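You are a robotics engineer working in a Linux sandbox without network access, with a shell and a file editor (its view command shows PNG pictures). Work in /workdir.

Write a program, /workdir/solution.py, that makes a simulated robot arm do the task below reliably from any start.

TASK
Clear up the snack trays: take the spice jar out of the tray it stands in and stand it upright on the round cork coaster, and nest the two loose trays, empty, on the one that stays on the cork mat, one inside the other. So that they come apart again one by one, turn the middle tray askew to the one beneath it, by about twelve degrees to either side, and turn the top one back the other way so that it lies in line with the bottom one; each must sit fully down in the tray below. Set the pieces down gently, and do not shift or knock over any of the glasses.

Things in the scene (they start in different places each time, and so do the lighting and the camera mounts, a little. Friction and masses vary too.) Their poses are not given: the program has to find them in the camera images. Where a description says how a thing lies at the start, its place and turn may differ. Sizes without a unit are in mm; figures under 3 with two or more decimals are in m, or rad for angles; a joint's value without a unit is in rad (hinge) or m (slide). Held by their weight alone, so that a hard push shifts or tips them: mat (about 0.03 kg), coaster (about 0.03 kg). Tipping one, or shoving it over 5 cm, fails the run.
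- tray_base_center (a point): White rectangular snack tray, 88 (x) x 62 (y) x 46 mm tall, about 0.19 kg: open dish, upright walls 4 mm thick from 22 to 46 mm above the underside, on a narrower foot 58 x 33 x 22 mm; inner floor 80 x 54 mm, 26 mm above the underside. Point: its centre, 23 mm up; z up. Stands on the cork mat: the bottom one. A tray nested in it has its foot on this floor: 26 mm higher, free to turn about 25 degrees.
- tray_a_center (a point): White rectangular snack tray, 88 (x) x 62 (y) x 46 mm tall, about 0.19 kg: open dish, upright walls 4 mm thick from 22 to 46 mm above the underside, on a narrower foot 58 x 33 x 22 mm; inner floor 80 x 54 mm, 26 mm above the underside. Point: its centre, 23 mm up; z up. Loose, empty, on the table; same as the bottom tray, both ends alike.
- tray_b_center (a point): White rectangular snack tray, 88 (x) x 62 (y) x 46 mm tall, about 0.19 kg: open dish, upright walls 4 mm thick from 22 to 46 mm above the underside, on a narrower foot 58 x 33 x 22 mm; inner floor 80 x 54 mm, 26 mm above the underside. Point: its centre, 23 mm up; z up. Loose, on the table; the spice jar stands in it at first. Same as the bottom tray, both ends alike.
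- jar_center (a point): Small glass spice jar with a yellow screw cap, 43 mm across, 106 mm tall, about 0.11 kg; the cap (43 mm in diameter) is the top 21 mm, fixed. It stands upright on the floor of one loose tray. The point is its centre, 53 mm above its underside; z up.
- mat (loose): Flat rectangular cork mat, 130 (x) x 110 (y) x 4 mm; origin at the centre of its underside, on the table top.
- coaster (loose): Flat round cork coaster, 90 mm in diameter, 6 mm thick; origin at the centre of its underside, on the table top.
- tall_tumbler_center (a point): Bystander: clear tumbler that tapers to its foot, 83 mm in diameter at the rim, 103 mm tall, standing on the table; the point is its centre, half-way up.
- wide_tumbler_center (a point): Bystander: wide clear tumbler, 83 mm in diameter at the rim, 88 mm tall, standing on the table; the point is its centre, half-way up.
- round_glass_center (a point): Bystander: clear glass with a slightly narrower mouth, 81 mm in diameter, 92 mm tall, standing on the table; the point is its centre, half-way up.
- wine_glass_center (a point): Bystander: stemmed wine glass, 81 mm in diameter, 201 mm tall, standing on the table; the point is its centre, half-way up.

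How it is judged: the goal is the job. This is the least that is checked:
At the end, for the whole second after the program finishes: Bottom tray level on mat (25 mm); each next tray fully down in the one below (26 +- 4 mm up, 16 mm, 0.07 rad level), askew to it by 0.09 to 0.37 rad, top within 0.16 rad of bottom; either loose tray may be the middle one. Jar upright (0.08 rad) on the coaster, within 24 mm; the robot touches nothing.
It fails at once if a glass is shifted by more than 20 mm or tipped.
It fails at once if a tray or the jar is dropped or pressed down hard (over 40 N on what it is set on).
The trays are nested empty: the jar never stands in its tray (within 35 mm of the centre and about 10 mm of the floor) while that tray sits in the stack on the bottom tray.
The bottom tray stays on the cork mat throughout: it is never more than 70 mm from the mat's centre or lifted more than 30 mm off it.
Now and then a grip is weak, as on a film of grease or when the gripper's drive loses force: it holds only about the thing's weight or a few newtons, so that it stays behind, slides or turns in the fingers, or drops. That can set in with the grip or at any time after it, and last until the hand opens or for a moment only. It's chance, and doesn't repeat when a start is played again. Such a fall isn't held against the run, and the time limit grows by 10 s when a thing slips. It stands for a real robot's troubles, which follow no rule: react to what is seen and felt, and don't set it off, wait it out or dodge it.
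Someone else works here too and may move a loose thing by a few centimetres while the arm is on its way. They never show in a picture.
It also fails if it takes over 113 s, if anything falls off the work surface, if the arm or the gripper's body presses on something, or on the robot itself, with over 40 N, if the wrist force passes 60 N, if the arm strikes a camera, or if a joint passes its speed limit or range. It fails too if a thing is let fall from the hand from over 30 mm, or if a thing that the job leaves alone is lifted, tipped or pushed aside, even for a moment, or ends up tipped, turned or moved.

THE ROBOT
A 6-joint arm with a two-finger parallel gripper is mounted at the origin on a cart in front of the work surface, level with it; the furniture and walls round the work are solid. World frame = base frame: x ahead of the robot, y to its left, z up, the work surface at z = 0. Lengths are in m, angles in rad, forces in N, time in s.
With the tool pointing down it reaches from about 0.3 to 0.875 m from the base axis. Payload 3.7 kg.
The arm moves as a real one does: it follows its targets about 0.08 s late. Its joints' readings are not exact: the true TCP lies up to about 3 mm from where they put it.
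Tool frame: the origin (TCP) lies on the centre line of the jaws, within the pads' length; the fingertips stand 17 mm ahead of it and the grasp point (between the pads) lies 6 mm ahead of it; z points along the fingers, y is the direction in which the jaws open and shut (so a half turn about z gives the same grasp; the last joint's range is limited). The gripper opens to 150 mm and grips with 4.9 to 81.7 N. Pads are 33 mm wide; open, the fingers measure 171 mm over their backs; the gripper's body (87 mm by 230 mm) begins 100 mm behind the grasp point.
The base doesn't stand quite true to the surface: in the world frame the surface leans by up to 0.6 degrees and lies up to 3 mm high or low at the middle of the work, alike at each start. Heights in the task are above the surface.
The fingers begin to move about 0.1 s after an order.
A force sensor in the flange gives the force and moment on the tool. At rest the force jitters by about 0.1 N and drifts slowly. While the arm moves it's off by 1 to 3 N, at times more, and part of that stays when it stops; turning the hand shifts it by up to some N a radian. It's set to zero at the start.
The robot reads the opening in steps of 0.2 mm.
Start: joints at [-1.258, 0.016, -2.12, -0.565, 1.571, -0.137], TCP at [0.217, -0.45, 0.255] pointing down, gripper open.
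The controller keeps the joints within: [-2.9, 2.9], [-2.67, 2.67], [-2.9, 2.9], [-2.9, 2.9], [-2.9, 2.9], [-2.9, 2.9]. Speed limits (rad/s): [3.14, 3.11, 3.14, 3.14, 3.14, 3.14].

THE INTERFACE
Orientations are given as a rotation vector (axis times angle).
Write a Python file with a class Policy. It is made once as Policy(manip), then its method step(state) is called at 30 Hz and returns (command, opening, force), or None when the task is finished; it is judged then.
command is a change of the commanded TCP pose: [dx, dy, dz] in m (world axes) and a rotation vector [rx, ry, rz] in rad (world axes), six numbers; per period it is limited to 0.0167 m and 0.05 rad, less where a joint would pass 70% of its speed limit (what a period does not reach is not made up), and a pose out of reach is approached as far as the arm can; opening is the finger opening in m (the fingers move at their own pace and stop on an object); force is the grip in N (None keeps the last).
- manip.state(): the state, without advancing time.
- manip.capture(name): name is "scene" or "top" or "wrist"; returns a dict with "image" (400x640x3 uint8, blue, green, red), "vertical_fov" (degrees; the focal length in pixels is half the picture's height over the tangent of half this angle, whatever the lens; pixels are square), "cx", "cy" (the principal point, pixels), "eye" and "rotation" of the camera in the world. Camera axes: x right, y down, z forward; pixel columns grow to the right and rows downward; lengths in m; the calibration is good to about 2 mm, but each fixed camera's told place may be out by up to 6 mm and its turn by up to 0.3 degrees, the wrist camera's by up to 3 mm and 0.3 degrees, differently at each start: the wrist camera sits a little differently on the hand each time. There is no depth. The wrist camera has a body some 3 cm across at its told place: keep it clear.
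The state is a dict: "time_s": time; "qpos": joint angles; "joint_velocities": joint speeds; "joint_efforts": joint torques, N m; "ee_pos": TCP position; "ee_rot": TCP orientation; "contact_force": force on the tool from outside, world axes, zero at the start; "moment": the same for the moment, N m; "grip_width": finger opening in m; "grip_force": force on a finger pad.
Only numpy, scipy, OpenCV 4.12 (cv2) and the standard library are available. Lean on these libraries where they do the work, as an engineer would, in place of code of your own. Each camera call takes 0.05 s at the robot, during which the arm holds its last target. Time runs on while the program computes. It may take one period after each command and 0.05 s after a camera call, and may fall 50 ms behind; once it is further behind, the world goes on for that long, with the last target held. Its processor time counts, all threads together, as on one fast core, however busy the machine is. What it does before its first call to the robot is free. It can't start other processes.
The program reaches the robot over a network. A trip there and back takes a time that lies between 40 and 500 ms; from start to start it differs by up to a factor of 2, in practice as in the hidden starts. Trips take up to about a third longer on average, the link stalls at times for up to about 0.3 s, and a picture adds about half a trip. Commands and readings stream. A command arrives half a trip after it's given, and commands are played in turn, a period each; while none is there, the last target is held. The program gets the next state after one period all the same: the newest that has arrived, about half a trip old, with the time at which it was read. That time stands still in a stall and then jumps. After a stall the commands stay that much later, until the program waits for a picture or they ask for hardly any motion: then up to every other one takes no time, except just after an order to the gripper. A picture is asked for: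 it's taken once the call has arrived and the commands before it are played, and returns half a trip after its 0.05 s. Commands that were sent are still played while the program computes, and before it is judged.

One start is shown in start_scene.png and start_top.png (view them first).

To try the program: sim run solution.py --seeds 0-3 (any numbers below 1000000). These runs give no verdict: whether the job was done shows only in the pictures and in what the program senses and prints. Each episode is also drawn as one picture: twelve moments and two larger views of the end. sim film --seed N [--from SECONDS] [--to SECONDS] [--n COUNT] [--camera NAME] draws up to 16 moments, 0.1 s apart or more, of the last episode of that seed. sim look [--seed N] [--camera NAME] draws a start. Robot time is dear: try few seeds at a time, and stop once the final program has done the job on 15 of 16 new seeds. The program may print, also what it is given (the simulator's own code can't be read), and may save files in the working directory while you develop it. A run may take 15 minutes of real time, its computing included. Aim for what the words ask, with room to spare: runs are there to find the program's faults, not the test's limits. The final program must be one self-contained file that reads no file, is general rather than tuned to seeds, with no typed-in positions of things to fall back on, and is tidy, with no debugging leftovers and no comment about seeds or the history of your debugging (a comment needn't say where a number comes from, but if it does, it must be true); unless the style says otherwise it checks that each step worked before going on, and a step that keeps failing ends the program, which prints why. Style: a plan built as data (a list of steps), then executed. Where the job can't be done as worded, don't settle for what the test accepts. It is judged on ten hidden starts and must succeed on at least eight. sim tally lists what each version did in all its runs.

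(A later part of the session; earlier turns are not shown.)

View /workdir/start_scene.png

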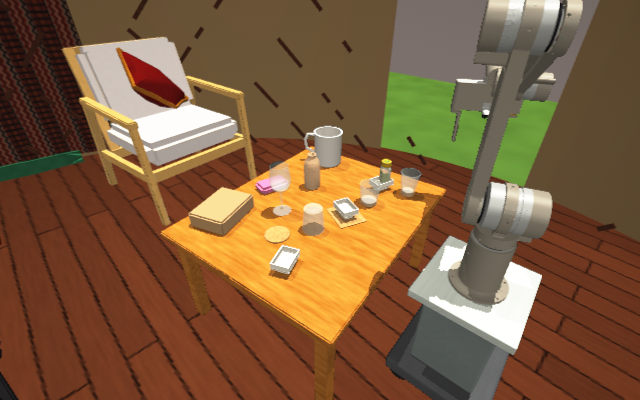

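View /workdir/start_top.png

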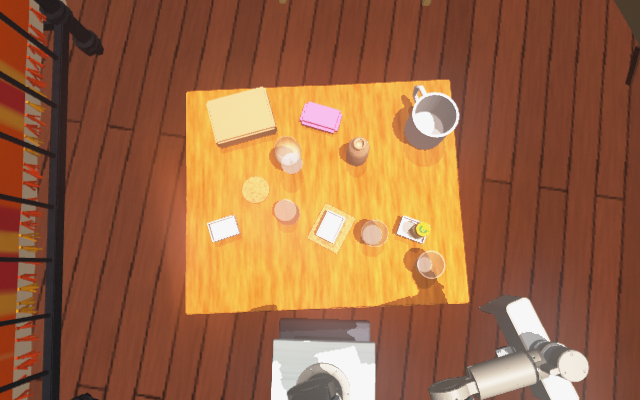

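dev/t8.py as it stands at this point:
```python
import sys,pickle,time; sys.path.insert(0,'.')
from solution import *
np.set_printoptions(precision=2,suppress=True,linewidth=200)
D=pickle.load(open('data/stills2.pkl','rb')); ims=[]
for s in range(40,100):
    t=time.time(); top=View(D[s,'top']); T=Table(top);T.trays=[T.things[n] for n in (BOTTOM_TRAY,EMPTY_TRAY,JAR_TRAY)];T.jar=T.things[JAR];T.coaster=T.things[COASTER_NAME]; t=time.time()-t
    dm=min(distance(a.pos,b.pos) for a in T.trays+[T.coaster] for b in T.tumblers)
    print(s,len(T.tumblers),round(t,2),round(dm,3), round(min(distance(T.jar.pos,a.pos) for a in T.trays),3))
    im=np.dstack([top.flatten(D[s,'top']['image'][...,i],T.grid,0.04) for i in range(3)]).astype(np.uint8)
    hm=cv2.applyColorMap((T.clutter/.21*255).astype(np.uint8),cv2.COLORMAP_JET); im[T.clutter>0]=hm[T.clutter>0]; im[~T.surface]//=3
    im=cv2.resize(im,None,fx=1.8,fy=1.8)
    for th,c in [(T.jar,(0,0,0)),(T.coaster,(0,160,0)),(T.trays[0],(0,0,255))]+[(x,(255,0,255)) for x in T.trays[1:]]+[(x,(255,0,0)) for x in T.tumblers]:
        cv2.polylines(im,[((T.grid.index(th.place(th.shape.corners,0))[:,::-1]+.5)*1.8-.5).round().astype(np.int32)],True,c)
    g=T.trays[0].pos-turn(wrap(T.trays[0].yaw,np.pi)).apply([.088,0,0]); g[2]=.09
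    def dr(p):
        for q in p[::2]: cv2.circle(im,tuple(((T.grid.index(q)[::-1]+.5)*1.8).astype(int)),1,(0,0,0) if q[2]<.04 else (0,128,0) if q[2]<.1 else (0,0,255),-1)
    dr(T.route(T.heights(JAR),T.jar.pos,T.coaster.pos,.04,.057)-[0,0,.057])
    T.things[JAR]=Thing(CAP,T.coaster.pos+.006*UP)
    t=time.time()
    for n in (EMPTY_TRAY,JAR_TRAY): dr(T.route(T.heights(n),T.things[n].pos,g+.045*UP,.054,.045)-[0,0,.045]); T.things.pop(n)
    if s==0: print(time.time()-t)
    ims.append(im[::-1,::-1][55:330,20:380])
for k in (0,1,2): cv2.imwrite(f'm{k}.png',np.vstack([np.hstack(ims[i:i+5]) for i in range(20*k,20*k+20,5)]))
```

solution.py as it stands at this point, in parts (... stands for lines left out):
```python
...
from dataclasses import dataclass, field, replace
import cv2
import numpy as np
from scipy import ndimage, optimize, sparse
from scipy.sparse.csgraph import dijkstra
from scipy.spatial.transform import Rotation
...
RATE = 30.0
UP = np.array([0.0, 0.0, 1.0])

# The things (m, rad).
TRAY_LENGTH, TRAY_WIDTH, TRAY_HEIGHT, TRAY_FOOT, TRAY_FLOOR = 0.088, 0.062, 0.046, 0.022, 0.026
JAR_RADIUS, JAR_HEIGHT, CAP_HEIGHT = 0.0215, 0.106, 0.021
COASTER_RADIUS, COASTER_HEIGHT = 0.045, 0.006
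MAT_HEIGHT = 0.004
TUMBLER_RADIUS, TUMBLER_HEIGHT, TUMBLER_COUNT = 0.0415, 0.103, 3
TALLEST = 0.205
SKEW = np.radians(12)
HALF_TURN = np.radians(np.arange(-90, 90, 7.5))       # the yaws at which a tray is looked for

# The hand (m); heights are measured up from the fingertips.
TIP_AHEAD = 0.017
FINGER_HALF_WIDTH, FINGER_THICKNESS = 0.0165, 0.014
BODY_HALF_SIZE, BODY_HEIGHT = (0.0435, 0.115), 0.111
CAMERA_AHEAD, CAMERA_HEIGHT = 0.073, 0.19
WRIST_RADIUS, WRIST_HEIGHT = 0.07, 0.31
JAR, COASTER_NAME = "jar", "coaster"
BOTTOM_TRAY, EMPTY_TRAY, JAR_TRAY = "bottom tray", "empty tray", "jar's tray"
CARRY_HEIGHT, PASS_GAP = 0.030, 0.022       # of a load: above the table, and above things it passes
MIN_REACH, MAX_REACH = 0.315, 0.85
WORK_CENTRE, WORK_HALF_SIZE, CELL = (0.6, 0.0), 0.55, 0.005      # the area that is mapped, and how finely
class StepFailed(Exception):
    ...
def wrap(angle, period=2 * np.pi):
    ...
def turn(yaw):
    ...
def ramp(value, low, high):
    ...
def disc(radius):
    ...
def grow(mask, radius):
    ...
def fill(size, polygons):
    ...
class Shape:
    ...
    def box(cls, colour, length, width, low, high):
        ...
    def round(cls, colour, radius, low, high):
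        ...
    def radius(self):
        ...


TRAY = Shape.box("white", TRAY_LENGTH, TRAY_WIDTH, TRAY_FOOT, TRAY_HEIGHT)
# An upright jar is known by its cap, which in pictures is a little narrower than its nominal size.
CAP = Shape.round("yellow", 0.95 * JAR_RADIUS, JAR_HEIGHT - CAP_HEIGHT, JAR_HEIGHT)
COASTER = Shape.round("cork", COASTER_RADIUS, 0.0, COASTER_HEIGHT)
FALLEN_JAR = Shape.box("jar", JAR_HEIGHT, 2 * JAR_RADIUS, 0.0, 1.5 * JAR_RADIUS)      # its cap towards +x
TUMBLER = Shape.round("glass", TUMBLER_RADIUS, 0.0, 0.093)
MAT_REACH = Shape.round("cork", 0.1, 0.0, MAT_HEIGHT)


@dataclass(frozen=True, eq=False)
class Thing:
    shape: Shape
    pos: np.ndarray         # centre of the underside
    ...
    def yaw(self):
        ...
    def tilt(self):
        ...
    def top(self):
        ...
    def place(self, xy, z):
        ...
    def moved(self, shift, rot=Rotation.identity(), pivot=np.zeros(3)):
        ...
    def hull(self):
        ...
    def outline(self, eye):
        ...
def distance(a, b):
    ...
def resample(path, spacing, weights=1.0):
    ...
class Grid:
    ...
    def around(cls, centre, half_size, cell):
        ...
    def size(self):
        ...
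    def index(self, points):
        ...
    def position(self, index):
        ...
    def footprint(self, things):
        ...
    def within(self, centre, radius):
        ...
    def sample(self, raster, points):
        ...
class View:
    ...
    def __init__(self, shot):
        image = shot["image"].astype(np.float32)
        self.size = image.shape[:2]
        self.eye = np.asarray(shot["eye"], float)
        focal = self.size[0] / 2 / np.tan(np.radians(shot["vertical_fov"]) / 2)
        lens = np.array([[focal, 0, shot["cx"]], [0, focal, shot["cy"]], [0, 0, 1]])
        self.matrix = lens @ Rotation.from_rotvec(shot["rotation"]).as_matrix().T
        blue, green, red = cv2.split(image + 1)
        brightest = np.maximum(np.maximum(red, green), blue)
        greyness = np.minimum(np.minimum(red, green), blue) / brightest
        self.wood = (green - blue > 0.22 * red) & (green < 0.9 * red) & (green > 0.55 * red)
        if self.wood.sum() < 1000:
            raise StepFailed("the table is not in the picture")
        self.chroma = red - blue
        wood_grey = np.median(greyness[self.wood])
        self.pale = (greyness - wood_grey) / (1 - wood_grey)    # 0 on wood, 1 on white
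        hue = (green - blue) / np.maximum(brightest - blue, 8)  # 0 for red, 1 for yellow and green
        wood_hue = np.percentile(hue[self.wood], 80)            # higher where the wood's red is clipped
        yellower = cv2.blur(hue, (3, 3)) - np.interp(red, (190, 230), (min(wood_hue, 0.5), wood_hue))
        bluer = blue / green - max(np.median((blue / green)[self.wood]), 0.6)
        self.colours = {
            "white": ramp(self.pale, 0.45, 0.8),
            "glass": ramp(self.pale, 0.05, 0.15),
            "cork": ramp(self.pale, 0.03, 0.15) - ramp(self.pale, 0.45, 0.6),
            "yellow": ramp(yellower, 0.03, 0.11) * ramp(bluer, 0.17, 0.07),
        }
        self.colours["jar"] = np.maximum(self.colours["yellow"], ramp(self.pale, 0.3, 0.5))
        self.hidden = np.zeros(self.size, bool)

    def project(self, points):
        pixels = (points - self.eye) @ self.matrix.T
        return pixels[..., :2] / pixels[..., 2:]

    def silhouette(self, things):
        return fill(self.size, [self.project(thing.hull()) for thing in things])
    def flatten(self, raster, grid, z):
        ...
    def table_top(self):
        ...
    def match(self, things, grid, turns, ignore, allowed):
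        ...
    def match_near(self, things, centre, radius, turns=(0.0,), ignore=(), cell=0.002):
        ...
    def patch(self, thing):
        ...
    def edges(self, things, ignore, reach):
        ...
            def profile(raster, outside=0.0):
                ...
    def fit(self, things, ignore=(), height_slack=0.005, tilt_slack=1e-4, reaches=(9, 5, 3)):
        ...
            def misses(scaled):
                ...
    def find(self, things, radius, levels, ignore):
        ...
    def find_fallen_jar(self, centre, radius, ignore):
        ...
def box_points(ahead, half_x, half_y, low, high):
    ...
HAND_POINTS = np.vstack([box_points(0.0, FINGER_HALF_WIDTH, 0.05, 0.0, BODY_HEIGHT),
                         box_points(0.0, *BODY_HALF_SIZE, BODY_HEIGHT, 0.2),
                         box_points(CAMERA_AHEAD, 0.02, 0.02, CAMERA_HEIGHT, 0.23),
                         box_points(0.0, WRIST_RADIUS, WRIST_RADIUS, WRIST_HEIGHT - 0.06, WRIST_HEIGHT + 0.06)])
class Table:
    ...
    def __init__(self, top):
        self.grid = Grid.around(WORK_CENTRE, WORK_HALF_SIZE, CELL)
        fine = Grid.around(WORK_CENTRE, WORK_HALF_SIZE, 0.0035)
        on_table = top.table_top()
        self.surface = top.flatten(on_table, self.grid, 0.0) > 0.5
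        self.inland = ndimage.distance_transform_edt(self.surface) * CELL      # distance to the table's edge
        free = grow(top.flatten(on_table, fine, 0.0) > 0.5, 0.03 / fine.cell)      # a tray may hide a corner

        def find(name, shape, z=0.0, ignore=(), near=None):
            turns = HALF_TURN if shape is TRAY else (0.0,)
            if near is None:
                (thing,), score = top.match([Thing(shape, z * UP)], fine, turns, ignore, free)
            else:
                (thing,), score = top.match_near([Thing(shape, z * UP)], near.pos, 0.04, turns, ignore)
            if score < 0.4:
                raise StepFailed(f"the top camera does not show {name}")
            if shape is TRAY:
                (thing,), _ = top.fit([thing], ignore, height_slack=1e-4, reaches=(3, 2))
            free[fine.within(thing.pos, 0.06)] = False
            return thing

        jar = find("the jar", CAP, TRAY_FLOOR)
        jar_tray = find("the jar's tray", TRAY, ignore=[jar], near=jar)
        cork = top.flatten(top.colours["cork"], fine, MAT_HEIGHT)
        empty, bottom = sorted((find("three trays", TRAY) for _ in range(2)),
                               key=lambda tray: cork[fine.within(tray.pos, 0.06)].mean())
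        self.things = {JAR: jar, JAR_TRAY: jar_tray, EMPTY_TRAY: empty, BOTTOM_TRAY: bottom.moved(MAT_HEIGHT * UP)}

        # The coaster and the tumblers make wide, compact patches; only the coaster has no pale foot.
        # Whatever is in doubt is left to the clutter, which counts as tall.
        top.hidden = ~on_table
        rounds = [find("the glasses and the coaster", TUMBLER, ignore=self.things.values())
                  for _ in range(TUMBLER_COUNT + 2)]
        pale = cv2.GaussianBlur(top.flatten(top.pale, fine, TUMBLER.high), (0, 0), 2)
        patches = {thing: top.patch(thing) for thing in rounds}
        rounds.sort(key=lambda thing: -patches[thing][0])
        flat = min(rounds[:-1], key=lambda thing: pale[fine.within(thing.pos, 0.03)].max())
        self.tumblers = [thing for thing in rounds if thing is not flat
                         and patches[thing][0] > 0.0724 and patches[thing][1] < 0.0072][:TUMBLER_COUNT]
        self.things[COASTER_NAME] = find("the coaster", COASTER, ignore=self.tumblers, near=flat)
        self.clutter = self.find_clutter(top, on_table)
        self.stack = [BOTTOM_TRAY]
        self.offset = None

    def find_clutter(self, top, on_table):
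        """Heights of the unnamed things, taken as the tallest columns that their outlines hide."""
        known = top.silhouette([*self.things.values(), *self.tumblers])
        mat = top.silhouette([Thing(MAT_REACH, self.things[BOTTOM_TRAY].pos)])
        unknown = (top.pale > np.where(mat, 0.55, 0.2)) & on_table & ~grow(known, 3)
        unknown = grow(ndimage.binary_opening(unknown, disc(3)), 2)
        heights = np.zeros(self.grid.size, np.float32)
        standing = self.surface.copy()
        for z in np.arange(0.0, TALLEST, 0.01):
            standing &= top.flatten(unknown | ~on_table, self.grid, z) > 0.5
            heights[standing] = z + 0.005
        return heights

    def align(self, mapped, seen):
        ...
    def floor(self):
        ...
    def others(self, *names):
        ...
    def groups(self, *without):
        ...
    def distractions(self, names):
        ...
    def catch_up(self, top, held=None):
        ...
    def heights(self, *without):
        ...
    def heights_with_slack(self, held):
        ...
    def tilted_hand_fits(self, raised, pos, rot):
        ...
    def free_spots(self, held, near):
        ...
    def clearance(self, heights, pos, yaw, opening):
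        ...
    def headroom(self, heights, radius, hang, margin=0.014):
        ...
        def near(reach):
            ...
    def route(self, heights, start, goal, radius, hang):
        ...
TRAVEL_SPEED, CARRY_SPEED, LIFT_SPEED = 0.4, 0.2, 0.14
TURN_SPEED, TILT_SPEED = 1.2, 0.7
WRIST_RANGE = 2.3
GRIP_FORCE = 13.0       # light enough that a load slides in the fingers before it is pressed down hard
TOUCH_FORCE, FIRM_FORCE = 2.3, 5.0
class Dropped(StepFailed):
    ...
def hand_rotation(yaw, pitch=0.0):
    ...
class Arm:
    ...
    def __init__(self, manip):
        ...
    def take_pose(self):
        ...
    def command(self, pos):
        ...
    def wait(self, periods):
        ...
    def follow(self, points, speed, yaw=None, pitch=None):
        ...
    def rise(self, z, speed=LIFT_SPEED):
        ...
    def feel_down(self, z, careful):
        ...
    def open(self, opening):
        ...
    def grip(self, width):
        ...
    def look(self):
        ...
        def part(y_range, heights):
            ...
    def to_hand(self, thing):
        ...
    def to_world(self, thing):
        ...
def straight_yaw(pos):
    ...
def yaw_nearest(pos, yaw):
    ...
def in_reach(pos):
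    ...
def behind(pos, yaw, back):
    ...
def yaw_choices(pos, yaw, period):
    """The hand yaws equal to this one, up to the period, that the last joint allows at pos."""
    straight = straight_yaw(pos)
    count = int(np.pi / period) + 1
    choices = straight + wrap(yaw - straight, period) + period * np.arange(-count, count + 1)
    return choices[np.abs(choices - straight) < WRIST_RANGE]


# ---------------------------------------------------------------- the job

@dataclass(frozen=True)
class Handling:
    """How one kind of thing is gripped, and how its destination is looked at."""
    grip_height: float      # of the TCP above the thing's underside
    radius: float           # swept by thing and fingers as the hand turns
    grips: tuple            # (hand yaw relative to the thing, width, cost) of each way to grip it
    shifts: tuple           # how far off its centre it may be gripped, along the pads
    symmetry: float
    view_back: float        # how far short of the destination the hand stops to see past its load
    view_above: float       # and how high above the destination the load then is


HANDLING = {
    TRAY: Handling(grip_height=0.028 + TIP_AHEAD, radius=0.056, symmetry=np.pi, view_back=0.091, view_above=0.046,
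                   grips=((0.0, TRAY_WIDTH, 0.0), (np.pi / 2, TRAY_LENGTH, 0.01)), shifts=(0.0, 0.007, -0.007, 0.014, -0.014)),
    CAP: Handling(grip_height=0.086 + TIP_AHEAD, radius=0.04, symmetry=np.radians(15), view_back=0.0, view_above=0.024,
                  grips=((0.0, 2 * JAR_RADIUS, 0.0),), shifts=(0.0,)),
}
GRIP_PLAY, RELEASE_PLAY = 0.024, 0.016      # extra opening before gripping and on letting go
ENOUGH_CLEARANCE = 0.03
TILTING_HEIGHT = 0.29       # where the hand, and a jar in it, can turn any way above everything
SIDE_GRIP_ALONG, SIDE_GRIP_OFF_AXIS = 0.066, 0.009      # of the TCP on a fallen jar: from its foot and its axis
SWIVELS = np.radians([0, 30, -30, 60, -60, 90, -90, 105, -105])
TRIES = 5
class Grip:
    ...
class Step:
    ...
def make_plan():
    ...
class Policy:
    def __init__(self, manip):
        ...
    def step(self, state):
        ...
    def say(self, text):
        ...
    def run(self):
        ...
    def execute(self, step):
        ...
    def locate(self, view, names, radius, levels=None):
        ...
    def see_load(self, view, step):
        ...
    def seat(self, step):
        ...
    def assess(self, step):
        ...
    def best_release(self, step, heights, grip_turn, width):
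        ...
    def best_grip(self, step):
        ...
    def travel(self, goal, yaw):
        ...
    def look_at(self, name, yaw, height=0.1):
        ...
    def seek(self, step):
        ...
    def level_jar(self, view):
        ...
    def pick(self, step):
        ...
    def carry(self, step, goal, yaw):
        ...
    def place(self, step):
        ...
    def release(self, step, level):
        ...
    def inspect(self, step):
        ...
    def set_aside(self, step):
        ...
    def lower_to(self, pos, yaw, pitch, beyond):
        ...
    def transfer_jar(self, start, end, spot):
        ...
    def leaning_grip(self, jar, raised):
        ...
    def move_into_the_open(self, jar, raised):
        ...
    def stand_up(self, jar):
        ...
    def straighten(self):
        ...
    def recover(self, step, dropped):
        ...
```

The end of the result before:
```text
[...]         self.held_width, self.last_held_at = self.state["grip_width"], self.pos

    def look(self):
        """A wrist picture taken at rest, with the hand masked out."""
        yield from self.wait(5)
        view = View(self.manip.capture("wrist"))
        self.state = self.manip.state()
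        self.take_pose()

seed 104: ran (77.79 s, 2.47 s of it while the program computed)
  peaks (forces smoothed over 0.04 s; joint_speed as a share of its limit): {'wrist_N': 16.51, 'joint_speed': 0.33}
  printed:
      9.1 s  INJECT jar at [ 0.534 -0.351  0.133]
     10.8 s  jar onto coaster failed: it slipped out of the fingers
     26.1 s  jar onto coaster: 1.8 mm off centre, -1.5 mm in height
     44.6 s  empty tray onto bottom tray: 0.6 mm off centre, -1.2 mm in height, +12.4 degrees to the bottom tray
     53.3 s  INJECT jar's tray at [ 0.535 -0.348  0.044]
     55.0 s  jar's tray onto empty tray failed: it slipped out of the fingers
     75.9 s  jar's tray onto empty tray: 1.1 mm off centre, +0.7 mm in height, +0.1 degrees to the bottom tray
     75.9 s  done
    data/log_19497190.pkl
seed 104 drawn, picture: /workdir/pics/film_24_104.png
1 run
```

```bash
cd /workdir; python3 - <<'E'
s=open('solution.py').read()
def rep(a,b):
    global s
    assert s.count(a)==1,(s.count(a),a)
    s=s.replace(a,b)
rep('''MAT_REACH = Shape.round("cork", 0.1, 0.0, MAT_HEIGHT)''','''MAT = Shape.box("any", MAT_LENGTH, MAT_WIDTH, 0.0, MAT_HEIGHT)''')
rep("MAT_HEIGHT = 0.004","MAT_LENGTH, MAT_WIDTH, MAT_HEIGHT = 0.130, 0.110, 0.004")
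rep('"glass": ramp','"any": ramp'); rep('Shape.round("glass"','Shape.round("any"')
rep("turns = HALF_TURN if shape is TRAY else (0.0,)","turns = HALF_TURN if shape in (TRAY, MAT) else (0.0,)")
rep('''        self.clutter = self.find_clutter(top, on_table)''','''        self.clutter = self.find_clutter(top, on_table, find("the mat", MAT, near=bottom))''')
rep("def find_clutter(self, top, on_table):","def find_clutter(self, top, on_table, mat):")
rep('''*self.tumblers])
        mat = top.silhouette([Thing(MAT_REACH, self.things[BOTTOM_TRAY].pos)])
        unknown = (top.pale > np.where(mat, 0.55, 0.2)) &''','''*self.tumblers, mat])
        unknown = (top.pale > 0.2) &''')
rep("# the yaws at which a tray is looked for","# the yaws at which an oblong thing is looked for")
rep('''(np.pi / 2, TRAY_LENGTH, 0.01)), shifts=''','''(np.pi / 2, TRAY_LENGTH, 0.01)),
                   shifts=''')
open('solution.py','w').write(s)
E
awk 'length>120{print NR": "length}' solution.py; cat > dev/t9.py <<'E'
import sys,pickle; sys.path.insert(0,'.')
from solution import *
D=pickle.load(open('data/stills2.pkl','rb'))
class A: yaw=0
r=[];c=[]
for s in range(100):
    P=Policy.__new__(Policy); P.arm=A; P.table=T=Table(View(D[s,'top']))
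    cells=T.grid.position(np.argwhere(T.clutter>0)); r.append(min(int(1000*np.linalg.norm(cells-t.pos[:2],axis=1).min()) for t in T.things.values()))
    if len(T.tumblers)!=3: print(s,len(T.tumblers))
    m=9
    for st in make_plan():
        g=P.best_grip(st); _,y,sk=P.best_release(st,T.heights(st.thing,*T.stack),g.yaw-T.things[st.thing].yaw,g.width)
        pos=P.seat(st); m=min(m,g.clearance,T.clearance(T.heights(st.thing,*T.stack),pos+HANDLING[T.things[st.thing].shape].grip_height*UP,y,g.width+.016))
        T.things[st.thing]=replace(T.things[st.thing],pos=pos,rot=turn(T.things[BOTTOM_TRAY].yaw+sk))
        if st.turns: T.stack.append(st.thing)
    c.append(int(m*1000))
print(sorted(zip(r,range(100)))[:12]); print(sorted(zip(c,range(100)))[:12])
E
python3 dev/t9.py
```

```text
Traceback (most recent call last):
  File "/workdir/dev/t9.py", line 7, in <module>
    P=Policy.__new__(Policy); P.arm=A; P.table=T=Table(View(D[s,'top']))
                                                 ~~~~~^^^^^^^^^^^^^^^^^^
  File "/workdir/solution.py", line 444, in __init__
    self.clutter = self.find_clutter(top, on_table, find("the mat", MAT, near=bottom))
                                                    ~~~~^^^^^^^^^^^^^^^^^^^^^^^^^^^^^
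  File "/workdir/solution.py", line 419, in find
    raise StepFailed(f"the top camera does not show {name}")
solution.StepFailed: the top camera does not show the mat
```

```bash
cd /workdir; cat > dev/t10.py <<'E'
import sys,pickle; sys.path.insert(0,'.')
import solution as S
from solution import *
D=pickle.load(open('data/stills2.pkl','rb'))
mn=View.match_near; out=[]
def f(self,things,*a,**k):
    r=mn(self,things,*a,**k)
    if things[0].shape is MAT: out.append((round(float(r[1]),2),s)); return r[0],1
    return r
View.match_near=f
for s in range(100): Table(View(D[s,'top']))
print(sorted(out)[:8]); s=sorted(out)[0][1]; v=View(D[s,'top'])
cv2.imwrite('m.png',cv2.resize(np.hstack([D[s,'top']['image'][50:340,160:490],cv2.merge([(v.colours['any']*255).astype(np.uint8)]*3)[50:340,160:490]]),None,fx=2.5,fy=2.5))
E
python3 dev/t10.py
```

View /workdir/m.png

```text
[(0.22, 71), (0.49, 41), (0.64, 79), (0.73, 10), (0.8, 19), (0.8, 21), (0.81, 11), (0.81, 73)]
```

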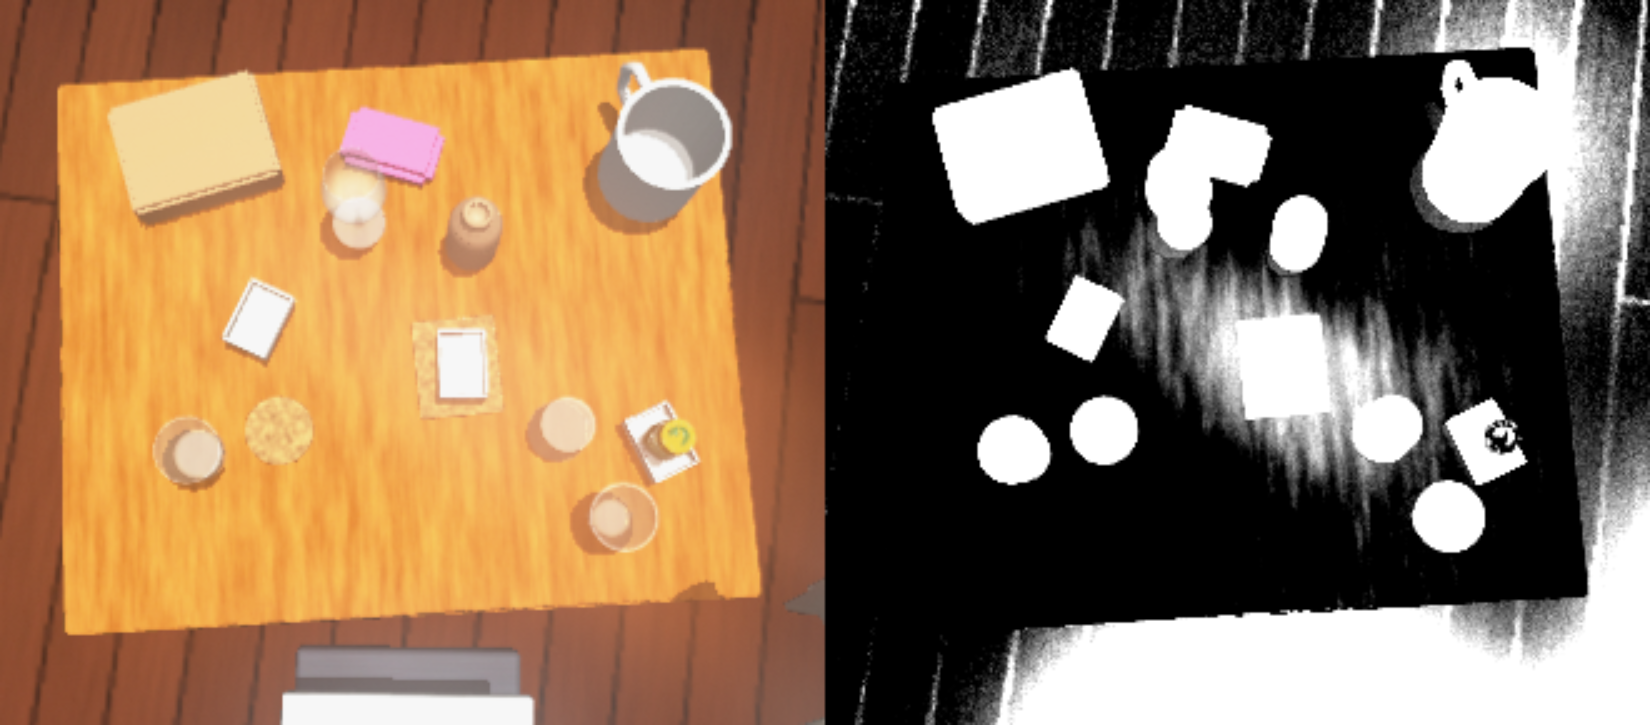

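```bash
cd /workdir; python3 - <<'E'
s=open('solution.py').read()
def rep(a,b):
    global s
    assert s.count(a)==1,(s.count(a),a)
    s=s.replace(a,b)
rep("        wood_grey = np.median(greyness[self.wood])\n","        wood_grey = self.wood_level(greyness)\n")
rep('''    def project(self, points):''','''    def wood_level(self, greyness):
        """The greyness of bare wood across the picture; glare raises it smoothly in places."""
        coarse, wood = cv2.blur(greyness, (3, 3))[::4, ::4], self.wood[::4, ::4]
        level = np.full_like(coarse, np.median(greyness[self.wood]))
        for _ in range(6):
            bare = (wood & (coarse < level + 0.045)).astype(np.float32)
            weight = cv2.GaussianBlur(bare, (0, 0), 4)
            level = (cv2.GaussianBlur(bare * coarse, (0, 0), 4) + 0.02 * level) / (weight + 0.02)
        return cv2.resize(level, self.size[::-1])

    def project(self, points):''')
rep("(green - blue > 0.22 * red)","(green - blue > 0.2 * red)")
open('solution.py','w').write(s)
E
python3 dev/t10.py; python3 dev/t9.py; cat > dev/t11.py <<'E'
import sys,pickle,glob; sys.path.insert(0,'.')
from solution import *
ims=[cv2.resize(cv2.imread('m.png'),(1600,700))]; a=[]
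for f in sorted(glob.glob('data/log_1[89]*'))[-20:]:
    L=pickle.load(open(f,'rb')); s=L['shots'][4]; v=View(s); a.append(cv2.resize(np.dstack([v.colours['white'],v.colours['cork'],v.colours['yellow']]).clip(0,1)*255,(320,200)).astype(np.uint8))
cv2.imwrite('m.png',np.vstack(ims+[np.hstack(a[i:i+5]) for i in range(0,len(a)//5*5,5)]))
E
python3 dev/t11.py
```

View /workdir/m.png

```text
[(0.79, 41), (0.81, 11), (0.81, 73), (0.82, 62), (0.83, 1), (0.83, 14), (0.83, 21), (0.83, 39)]
71 2
[(67, 24), (70, 92), (72, 15), (74, 71), (83, 14), (85, 77), (90, 40), (97, 75), (100, 56), (101, 18), (102, 23), (107, 62)]
[(-6, 56), (2, 24), (5, 62), (8, 14), (9, 47), (9, 69), (10, 23), (13, 30), (13, 71), (13, 77), (13, 89), (14, 3)]
```

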